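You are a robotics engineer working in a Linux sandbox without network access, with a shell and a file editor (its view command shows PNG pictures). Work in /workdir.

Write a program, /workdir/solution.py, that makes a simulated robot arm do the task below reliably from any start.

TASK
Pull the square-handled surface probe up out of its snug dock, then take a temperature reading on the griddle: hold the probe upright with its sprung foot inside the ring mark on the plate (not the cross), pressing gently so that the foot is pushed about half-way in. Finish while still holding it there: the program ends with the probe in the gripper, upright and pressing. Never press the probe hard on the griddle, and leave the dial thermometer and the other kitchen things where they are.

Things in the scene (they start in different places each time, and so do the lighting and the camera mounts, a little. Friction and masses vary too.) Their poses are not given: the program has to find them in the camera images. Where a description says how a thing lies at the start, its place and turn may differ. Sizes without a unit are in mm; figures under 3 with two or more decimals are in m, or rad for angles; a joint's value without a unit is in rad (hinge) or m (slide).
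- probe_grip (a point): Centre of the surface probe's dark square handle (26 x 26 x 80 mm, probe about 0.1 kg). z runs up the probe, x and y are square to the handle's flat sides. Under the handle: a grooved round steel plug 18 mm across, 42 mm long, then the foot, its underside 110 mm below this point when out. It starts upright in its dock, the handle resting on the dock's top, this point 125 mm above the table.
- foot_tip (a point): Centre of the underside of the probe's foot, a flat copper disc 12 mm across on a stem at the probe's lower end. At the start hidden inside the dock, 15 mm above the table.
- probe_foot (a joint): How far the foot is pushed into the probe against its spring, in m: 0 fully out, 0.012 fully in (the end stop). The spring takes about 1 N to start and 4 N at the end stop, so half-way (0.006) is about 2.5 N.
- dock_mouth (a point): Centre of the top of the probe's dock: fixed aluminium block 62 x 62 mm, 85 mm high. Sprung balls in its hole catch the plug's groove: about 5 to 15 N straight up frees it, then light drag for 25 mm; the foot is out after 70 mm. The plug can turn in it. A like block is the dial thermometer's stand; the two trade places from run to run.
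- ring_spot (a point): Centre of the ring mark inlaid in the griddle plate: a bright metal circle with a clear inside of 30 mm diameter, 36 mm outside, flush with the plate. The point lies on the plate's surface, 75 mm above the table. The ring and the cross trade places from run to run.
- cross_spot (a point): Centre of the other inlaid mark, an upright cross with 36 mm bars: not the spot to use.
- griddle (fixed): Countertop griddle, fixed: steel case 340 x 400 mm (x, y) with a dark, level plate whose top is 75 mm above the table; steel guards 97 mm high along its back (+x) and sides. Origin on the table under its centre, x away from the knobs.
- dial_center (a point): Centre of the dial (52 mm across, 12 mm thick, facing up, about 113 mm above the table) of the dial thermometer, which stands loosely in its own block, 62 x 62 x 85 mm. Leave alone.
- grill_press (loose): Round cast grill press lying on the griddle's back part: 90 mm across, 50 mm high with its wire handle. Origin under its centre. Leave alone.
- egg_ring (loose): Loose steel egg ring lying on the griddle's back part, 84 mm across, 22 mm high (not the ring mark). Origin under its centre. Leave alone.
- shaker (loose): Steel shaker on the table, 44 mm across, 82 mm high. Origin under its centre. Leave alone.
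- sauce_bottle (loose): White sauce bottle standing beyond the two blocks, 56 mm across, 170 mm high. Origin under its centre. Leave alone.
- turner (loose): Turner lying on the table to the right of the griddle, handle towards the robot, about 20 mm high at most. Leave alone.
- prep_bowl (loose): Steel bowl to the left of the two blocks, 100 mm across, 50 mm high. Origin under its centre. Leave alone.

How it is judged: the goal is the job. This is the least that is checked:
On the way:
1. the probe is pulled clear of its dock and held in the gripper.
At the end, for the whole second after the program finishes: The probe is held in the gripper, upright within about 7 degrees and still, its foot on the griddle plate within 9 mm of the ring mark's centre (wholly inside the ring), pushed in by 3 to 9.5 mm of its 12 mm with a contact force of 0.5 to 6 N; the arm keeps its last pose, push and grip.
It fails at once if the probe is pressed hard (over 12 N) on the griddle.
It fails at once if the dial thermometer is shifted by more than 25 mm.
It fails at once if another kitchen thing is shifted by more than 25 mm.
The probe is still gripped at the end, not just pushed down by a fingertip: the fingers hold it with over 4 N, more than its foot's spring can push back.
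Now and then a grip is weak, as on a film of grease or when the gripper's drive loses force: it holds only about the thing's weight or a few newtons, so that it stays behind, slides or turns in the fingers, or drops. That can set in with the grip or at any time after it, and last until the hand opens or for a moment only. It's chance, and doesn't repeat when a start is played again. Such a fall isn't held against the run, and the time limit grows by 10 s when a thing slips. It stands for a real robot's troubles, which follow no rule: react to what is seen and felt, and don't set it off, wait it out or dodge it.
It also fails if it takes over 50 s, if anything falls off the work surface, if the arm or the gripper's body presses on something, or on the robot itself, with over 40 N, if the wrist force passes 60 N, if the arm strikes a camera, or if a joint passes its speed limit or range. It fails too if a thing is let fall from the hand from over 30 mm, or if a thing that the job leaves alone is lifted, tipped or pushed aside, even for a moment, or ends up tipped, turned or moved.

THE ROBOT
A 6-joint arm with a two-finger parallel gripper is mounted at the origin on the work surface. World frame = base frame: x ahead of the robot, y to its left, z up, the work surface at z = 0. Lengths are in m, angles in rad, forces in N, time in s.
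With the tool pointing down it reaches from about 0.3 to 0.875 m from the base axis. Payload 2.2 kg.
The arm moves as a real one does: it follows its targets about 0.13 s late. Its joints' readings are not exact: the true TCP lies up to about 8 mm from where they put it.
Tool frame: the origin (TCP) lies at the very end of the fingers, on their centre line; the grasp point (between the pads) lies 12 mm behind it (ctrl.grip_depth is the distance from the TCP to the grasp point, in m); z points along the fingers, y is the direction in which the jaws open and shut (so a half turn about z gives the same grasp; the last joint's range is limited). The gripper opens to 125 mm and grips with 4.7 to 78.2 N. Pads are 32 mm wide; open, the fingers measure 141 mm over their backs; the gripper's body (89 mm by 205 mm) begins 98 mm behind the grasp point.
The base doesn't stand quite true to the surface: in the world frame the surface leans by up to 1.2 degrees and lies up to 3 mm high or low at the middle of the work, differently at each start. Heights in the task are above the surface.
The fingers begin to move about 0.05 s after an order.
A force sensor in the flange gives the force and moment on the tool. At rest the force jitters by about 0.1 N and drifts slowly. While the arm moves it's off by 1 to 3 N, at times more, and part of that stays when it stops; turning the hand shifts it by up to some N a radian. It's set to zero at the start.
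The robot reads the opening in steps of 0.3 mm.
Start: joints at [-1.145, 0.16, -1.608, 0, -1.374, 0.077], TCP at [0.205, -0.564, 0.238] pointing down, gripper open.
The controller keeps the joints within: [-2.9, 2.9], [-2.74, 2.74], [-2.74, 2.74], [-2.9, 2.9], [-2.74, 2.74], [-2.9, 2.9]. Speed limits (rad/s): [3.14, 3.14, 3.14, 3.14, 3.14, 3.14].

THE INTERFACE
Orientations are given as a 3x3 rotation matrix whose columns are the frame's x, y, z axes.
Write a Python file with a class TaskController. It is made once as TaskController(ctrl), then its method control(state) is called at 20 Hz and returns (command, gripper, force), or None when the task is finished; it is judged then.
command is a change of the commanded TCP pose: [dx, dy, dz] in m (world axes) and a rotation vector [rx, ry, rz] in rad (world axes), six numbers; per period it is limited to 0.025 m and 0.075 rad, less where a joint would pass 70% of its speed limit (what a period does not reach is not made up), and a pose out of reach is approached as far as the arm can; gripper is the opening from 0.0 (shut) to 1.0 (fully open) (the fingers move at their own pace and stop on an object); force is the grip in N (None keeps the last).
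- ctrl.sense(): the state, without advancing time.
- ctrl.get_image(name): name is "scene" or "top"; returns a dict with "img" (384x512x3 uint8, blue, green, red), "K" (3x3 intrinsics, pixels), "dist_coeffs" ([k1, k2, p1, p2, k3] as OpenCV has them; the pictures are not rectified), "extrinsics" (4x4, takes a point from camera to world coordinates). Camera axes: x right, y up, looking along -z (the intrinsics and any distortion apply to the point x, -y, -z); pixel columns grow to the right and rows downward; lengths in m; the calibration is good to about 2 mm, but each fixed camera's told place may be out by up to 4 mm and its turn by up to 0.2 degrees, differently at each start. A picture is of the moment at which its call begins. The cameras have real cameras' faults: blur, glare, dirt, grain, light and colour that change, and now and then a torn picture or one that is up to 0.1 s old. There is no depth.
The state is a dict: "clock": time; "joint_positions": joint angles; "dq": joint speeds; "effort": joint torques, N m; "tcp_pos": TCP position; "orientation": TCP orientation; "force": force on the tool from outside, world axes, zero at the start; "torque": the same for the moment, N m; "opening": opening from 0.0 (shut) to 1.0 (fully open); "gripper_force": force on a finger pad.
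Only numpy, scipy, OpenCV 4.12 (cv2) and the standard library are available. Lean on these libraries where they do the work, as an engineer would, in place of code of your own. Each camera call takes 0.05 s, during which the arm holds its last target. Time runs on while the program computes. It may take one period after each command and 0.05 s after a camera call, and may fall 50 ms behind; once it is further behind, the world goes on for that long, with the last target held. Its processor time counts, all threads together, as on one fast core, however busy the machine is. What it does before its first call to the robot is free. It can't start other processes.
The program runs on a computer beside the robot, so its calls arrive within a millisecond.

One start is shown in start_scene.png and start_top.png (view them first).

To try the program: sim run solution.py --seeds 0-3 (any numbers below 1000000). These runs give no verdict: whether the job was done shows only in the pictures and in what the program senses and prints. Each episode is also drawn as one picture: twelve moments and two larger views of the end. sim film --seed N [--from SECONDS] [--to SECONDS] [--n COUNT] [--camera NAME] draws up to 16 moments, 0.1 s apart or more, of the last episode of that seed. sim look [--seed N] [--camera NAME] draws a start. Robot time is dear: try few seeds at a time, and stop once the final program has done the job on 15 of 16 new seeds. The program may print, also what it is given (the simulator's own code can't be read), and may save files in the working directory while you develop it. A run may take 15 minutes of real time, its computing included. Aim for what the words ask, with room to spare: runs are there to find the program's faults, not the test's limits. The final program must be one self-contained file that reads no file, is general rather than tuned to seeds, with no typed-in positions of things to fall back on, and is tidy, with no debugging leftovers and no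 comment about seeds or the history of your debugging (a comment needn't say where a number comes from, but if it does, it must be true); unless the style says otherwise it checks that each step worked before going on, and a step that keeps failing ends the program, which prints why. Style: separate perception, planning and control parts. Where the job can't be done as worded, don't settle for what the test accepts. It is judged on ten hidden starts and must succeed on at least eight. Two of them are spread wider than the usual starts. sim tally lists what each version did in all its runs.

View /workdir/start_scene.png

View /workdir/start_top.png

```bash
cd /workdir; ls -la; sim --help; sim run --help; sim look --help; sim film --help; nproc; python3 -c "import cv2,scipy,numpy;print(cv2.__version__,scipy.__version__,numpy.__version__)"
```

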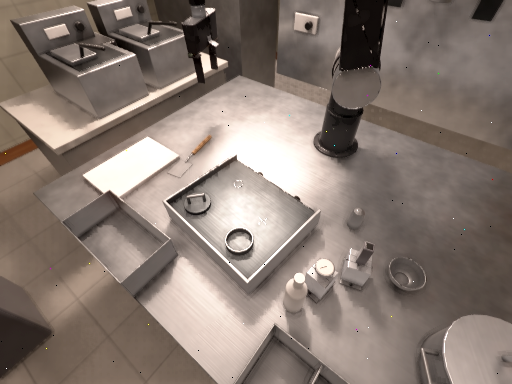

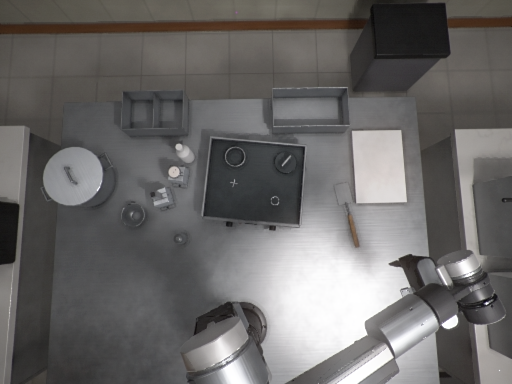

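```text
total 476
drwxr-xr-x  3 agent agent   4096 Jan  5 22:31 .
drwxr-xr-x 23 root  root    4096 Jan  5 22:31 ..
drwxr-xr-x  2 agent agent   4096 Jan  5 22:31 pics
-rw-r--r--  1 agent agent 252073 Jan  1  1970 start_scene.png
-rw-r--r--  1 agent agent 220368 Jan  1  1970 start_top.png
usage: sim [-h] {run,look,film,tally} ...

positional arguments:
  {run,look,film,tally}

options:
  -h, --help            show this help message and exit
usage: sim run [-h] [--seeds SEEDS] [--film] program

positional arguments:
  program

options:
  -h, --help     show this help message and exit
  --seeds SEEDS
  --film
usage: sim look [-h] [--seed SEED] [--camera CAMERA]

options:
  -h, --help       show this help message and exit
  --seed SEED
  --camera CAMERA
usage: sim film [-h] [--seed SEED] [--from START] [--to STOP] [--n N]
                [--camera CAMERA]

options:
  -h, --help       show this help message and exit
  --seed SEED
  --from START
  --to STOP
  --n N
  --camera CAMERA
4
4.12.0 1.16.1 2.3.5
```

```bash
cd /workdir; mkdir -p data; cat > cap.py <<'E'
import numpy as np, pickle, time, os
class TaskController:
    def __init__(s, ctrl):
        s.c=ctrl
    def control(s, st):
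        d={'scene':[], 'top':[], 'st':st}
        for i in range(6):
            for n in ('scene','top'):
                d[n].append(s.c.get_image(n))
        k=len(os.listdir('data'))
        f='data/c%d.pkl'%(time.time()*1000)
        pickle.dump(d,open(f,'wb'))
        np.set_printoptions(precision=4,suppress=True)
        print(f, st, s.c.grip_depth, [a for a in dir(s.c) if not a.startswith('_')])
        for n in ('scene','top'):
            print({k:v for k,v in d[n][0].items() if k!='img'})
        return None
E
sim run cap.py --seeds 0-3; ls data pics
```

```text
seed 0: ran (1.9 s)
  peaks (forces smoothed over 0.04 s; joint_speed as a share of its limit): {'wrist_N': 0.12, 'joint_speed': 0.0}
  printed:
    data/c1799188357792.pkl {'clock': 0.0, 'joint_positions': array([-1.1452,  0.1601, -1.6181,  0.0025, -1.3739,  0.0766]), 'dq': array([ 0.0015, -0.0004, -0.0039, -0.0011, -0.0027,  0.0001]), 'effort': array([ -0.2452, -43.157 ,  30.414 ,  -1.8477,  -0.0629,   0.0055]), 'tcp_pos': array([ 0.2038, -0.5586,  0.2328]), 'orientation': array([[ 0.3414, -0.9399, -0.0021],
           [-0.9398, -0.3414,  0.0106],
           [-0.0107, -0.0016, -0.9999]]), 'force': array([0., 0., 0.]), 'torque': array([-0.0001, -0.0008,  0.0005]), 'gripper_force': 0.0, 'opening': 1.0007197696737045} 0.0115 ['PlanningError', 'get_image', 'grip_depth', 'sense']
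    {'K': array([[263.04,   0.  , 255.5 ],
           [  0.  , 263.04, 191.5 ],
           [  0.  ,   0.  ,   1.  ]]), 'dist_coeffs': array([-0.0076,  0.0103,  0.    ,  0.    ,  0.    ]), 'extrinsics': array([[-0.6028, -0.6051,  0.52  ,  0.9953],
           [ 0.7977, -0.4692,  0.3788,  0.2636],
           [ 0.0148,  0.6432,  0.7656,  0.7788],
           [ 0.    ,  0.    ,  0.    ,  1.    ]])}
    {'K': array([[312.232,   0.   , 260.212],
           [  0.   , 311.792, 192.116],
           [  0.   ,   0.   ,   1.   ]]), 'dist_coeffs': array([-0.0514,  0.0587, -0.0005,  0.0008, -0.0193]), 'extrinsics': array([[ 0.0124,  0.9918, -0.1276,  0.3777],
           [-0.9999,  0.011 , -0.0123, -0.0875],
           [-0.0108,  0.1277,  0.9918,  1.3246],
           [ 0.    ,  0.    ,  0.    ,  1.    ]])}
seed 1: ran (1.9 s)
  peaks (forces smoothed over 0.04 s; joint_speed as a share of its limit): {'wrist_N': 0.13, 'joint_speed': 0.0}
  printed:
    data/c1799188357644.pkl {'clock': 0.0, 'joint_positions': array([-1.1454,  0.1601, -1.6079,  0.0023, -1.3738,  0.0767]), 'dq': array([-0.0006,  0.0003, -0.002 , -0.0004,  0.0031,  0.0025]), 'effort': array([  0.5761, -43.328 ,  34.1564,  -1.7349,   0.0799,   0.013 ]), 'tcp_pos': array([ 0.2058, -0.5634,  0.2383]), 'orientation': array([[ 0.3412, -0.94  ,  0.0019],
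           [-0.94  , -0.3412,  0.0011],
           [-0.0004, -0.0022, -1.    ]]), 'force': array([0., 0., 0.]), 'torque': array([0.0098, 0.0065, 0.0037]), 'gripper_force': 0.0, 'opening': 1.0007197696737045} 0.0115 ['PlanningError', 'get_image', 'grip_depth', 'sense']
    {'K': array([[263.04,   0.  , 255.5 ],
           [  0.  , 263.04, 191.5 ],
           [  0.  ,   0.  ,   1.  ]]), 'dist_coeffs': array([-0.0076,  0.0103,  0.    ,  0.    ,  0.    ]), 'extrinsics': array([[-0.6412, -0.5902,  0.4903,  0.9911],
           [ 0.7673, -0.4899,  0.4138,  0.2932],
           [-0.0041,  0.6416,  0.767 ,  0.767 ],
           [ 0.    ,  0.    ,  0.    ,  1.    ]])}
    {'K': array([[312.232,   0.   , 260.212],
           [  0.   , 311.792, 192.116],
           [  0.   ,   0.   ,   1.   ]]), 'dist_coeffs': array([-0.0514,  0.0587, -0.0005,  0.0008, -0.0193]), 'extrinsics': array([[ 0.0146,  0.9932, -0.1154,  0.4007],
           [-0.9995,  0.0175,  0.0245, -0.0514],
           [ 0.0263,  0.1149,  0.993 ,  1.3078],
           [ 0.    ,  0.    ,  0.    ,  1.    ]])}
seed 2: ran (1.9 s)
  peaks (forces smoothed over 0.04 s; joint_speed as a share of its limit): {'wrist_N': 0.88, 'joint_speed': 0.0}
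  printed:
    data/c1799188357646.pkl {'clock': 0.0, 'joint_positions': array([-1.1451,  0.1661, -1.6178,  0.0024, -1.3739,  0.0767]), 'dq': array([-0.0017,  0.0053, -0.0083,  0.0036, -0.0007, -0.0024]), 'effort': array([ -0.4386, -38.828 ,  30.178 ,  -1.8699,  -0.0397,  -0.0108]), 'tcp_pos': array([ 0.2037, -0.5582,  0.2294]), 'orientation': array([[ 0.3415, -0.9399, -0.0045],
           [-0.9398, -0.3415,  0.0158],
           [-0.0164, -0.0011, -0.9999]]), 'force': array([0., 0., 0.]), 'torque': array([-0.0002,  0.0014,  0.0011]), 'gripper_force': 0.0, 'opening': 1.0007197696737045} 0.0115 ['PlanningError', 'get_image', 'grip_depth', 'sense']
    {'K': array([[263.04,   0.  , 255.5 ],
           [  0.  , 263.04, 191.5 ],
           [  0.  ,   0.  ,   1.  ]]), 'dist_coeffs': array([-0.0076,  0.0103,  0.    ,  0.    ,  0.    ]), 'extrinsics': array([[-0.6507, -0.5772,  0.4934,  0.9655],
           [ 0.759 , -0.5125,  0.4015,  0.2862],
           [ 0.0211,  0.6357,  0.7716,  0.775 ],
           [ 0.    ,  0.    ,  0.    ,  1.    ]])}
    {'K': array([[312.232,   0.   , 260.212],
           [  0.   , 311.792, 192.116],
           [  0.   ,   0.   ,   1.   ]]), 'dist_coeffs': array([-0.0514,  0.0587, -0.0005,  0.0008, -0.0193]), 'extrinsics': array([[ 0.0028,  0.9917, -0.1285,  0.3705],
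           [-0.9991, -0.0027, -0.042 , -0.0986],
           [-0.042 ,  0.1285,  0.9908,  1.303 ],
           [ 0.    ,  0.    ,  0.    ,  1.    ]])}
seed 3: ran (1.9 s)
  peaks (forces smoothed over 0.04 s; joint_speed as a share of its limit): {'wrist_N': 0.16, 'joint_speed': 0.0}
  printed:
    data/c1799188357623.pkl {'clock': 0.0, 'joint_positions': array([-1.145 ,  0.1665, -1.6079,  0.0025, -1.3741,  0.0767]), 'dq': array([-0.    ,  0.0013,  0.0005,  0.002 , -0.0006, -0.0015]), 'effort': array([ -0.7603, -39.7414,  33.9964,  -1.8768,   0.0549,  -0.0021]), 'tcp_pos': array([ 0.2058, -0.5626,  0.2345]), 'orientation': array([[ 0.3416, -0.9399, -0.0006],
           [-0.9398, -0.3416,  0.0072],
           [-0.007 , -0.0019, -1.    ]]), 'force': array([0., 0., 0.]), 'torque': array([-0.0077,  0.0012,  0.0059]), 'gripper_force': 0.0, 'opening': 1.0007197696737045} 0.0115 ['PlanningError', 'get_image', 'grip_depth', 'sense']
    {'K': array([[263.04,   0.  , 255.5 ],
           [  0.  , 263.04, 191.5 ],
           [  0.  ,   0.  ,   1.  ]]), 'dist_coeffs': array([-0.0076,  0.0103,  0.    ,  0.    ,  0.    ]), 'extrinsics': array([[-0.6498, -0.582 ,  0.4889,  0.9694],
           [ 0.76  , -0.4877,  0.4296,  0.2925],
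           [-0.0116,  0.6507,  0.7592,  0.777 ],
           [ 0.    ,  0.    ,  0.    ,  1.    ]])}
    {'K': array([[312.232,   0.   , 260.212],
           [  0.   , 311.792, 192.116],
           [  0.   ,   0.   ,   1.   ]]), 'dist_coeffs': array([-0.0514,  0.0587, -0.0005,  0.0008, -0.0193]), 'extrinsics': array([[ 0.0141,  0.9939, -0.1093,  0.3782],
           [-0.9998,  0.0126, -0.0145, -0.0931],
           [-0.013 ,  0.1094,  0.9939,  1.3315],
           [ 0.    ,  0.    ,  0.    ,  1.    ]])}
4 run
data:
c1799188357623.pkl
c1799188357644.pkl
c1799188357646.pkl
c1799188357792.pkl

pics:
```

```bash
cd /workdir; cat > v.py <<'E'
import numpy as np, pickle, glob, cv2
def proj(c,P):
    T=np.linalg.inv(c['extrinsics']); p=(P.reshape(-1,3)@T[:3,:3].T+T[:3,3])*[1,-1,-1]
    return cv2.projectPoints(p,np.zeros(3),np.zeros(3),c['K'],c['dist_coeffs'])[0].reshape(P.shape[:-1]+(2,))
if __name__=='__main__':
  rows=[]
  for f in sorted(glob.glob('data/c*.pkl')):
    d=pickle.load(open(f,'rb'))
    a=np.median([c['img'] for c in d['scene']],0).astype(np.uint8)[140:340,150:440]
    b=np.median([c['img'] for c in d['top']],0).astype(np.uint8)[115:265,110:330]
    rows.append(np.hstack([cv2.resize(a,None,fx=3,fy=3,interpolation=cv2.INTER_CUBIC),cv2.resize(b,None,fx=4,fy=4,interpolation=cv2.INTER_CUBIC)]))
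  cv2.imwrite('a.png',np.vstack(rows[:2]));cv2.imwrite('b.png',np.vstack(rows[2:]))
E
python3 v.py
```

View /workdir/a.png

View /workdir/b.png

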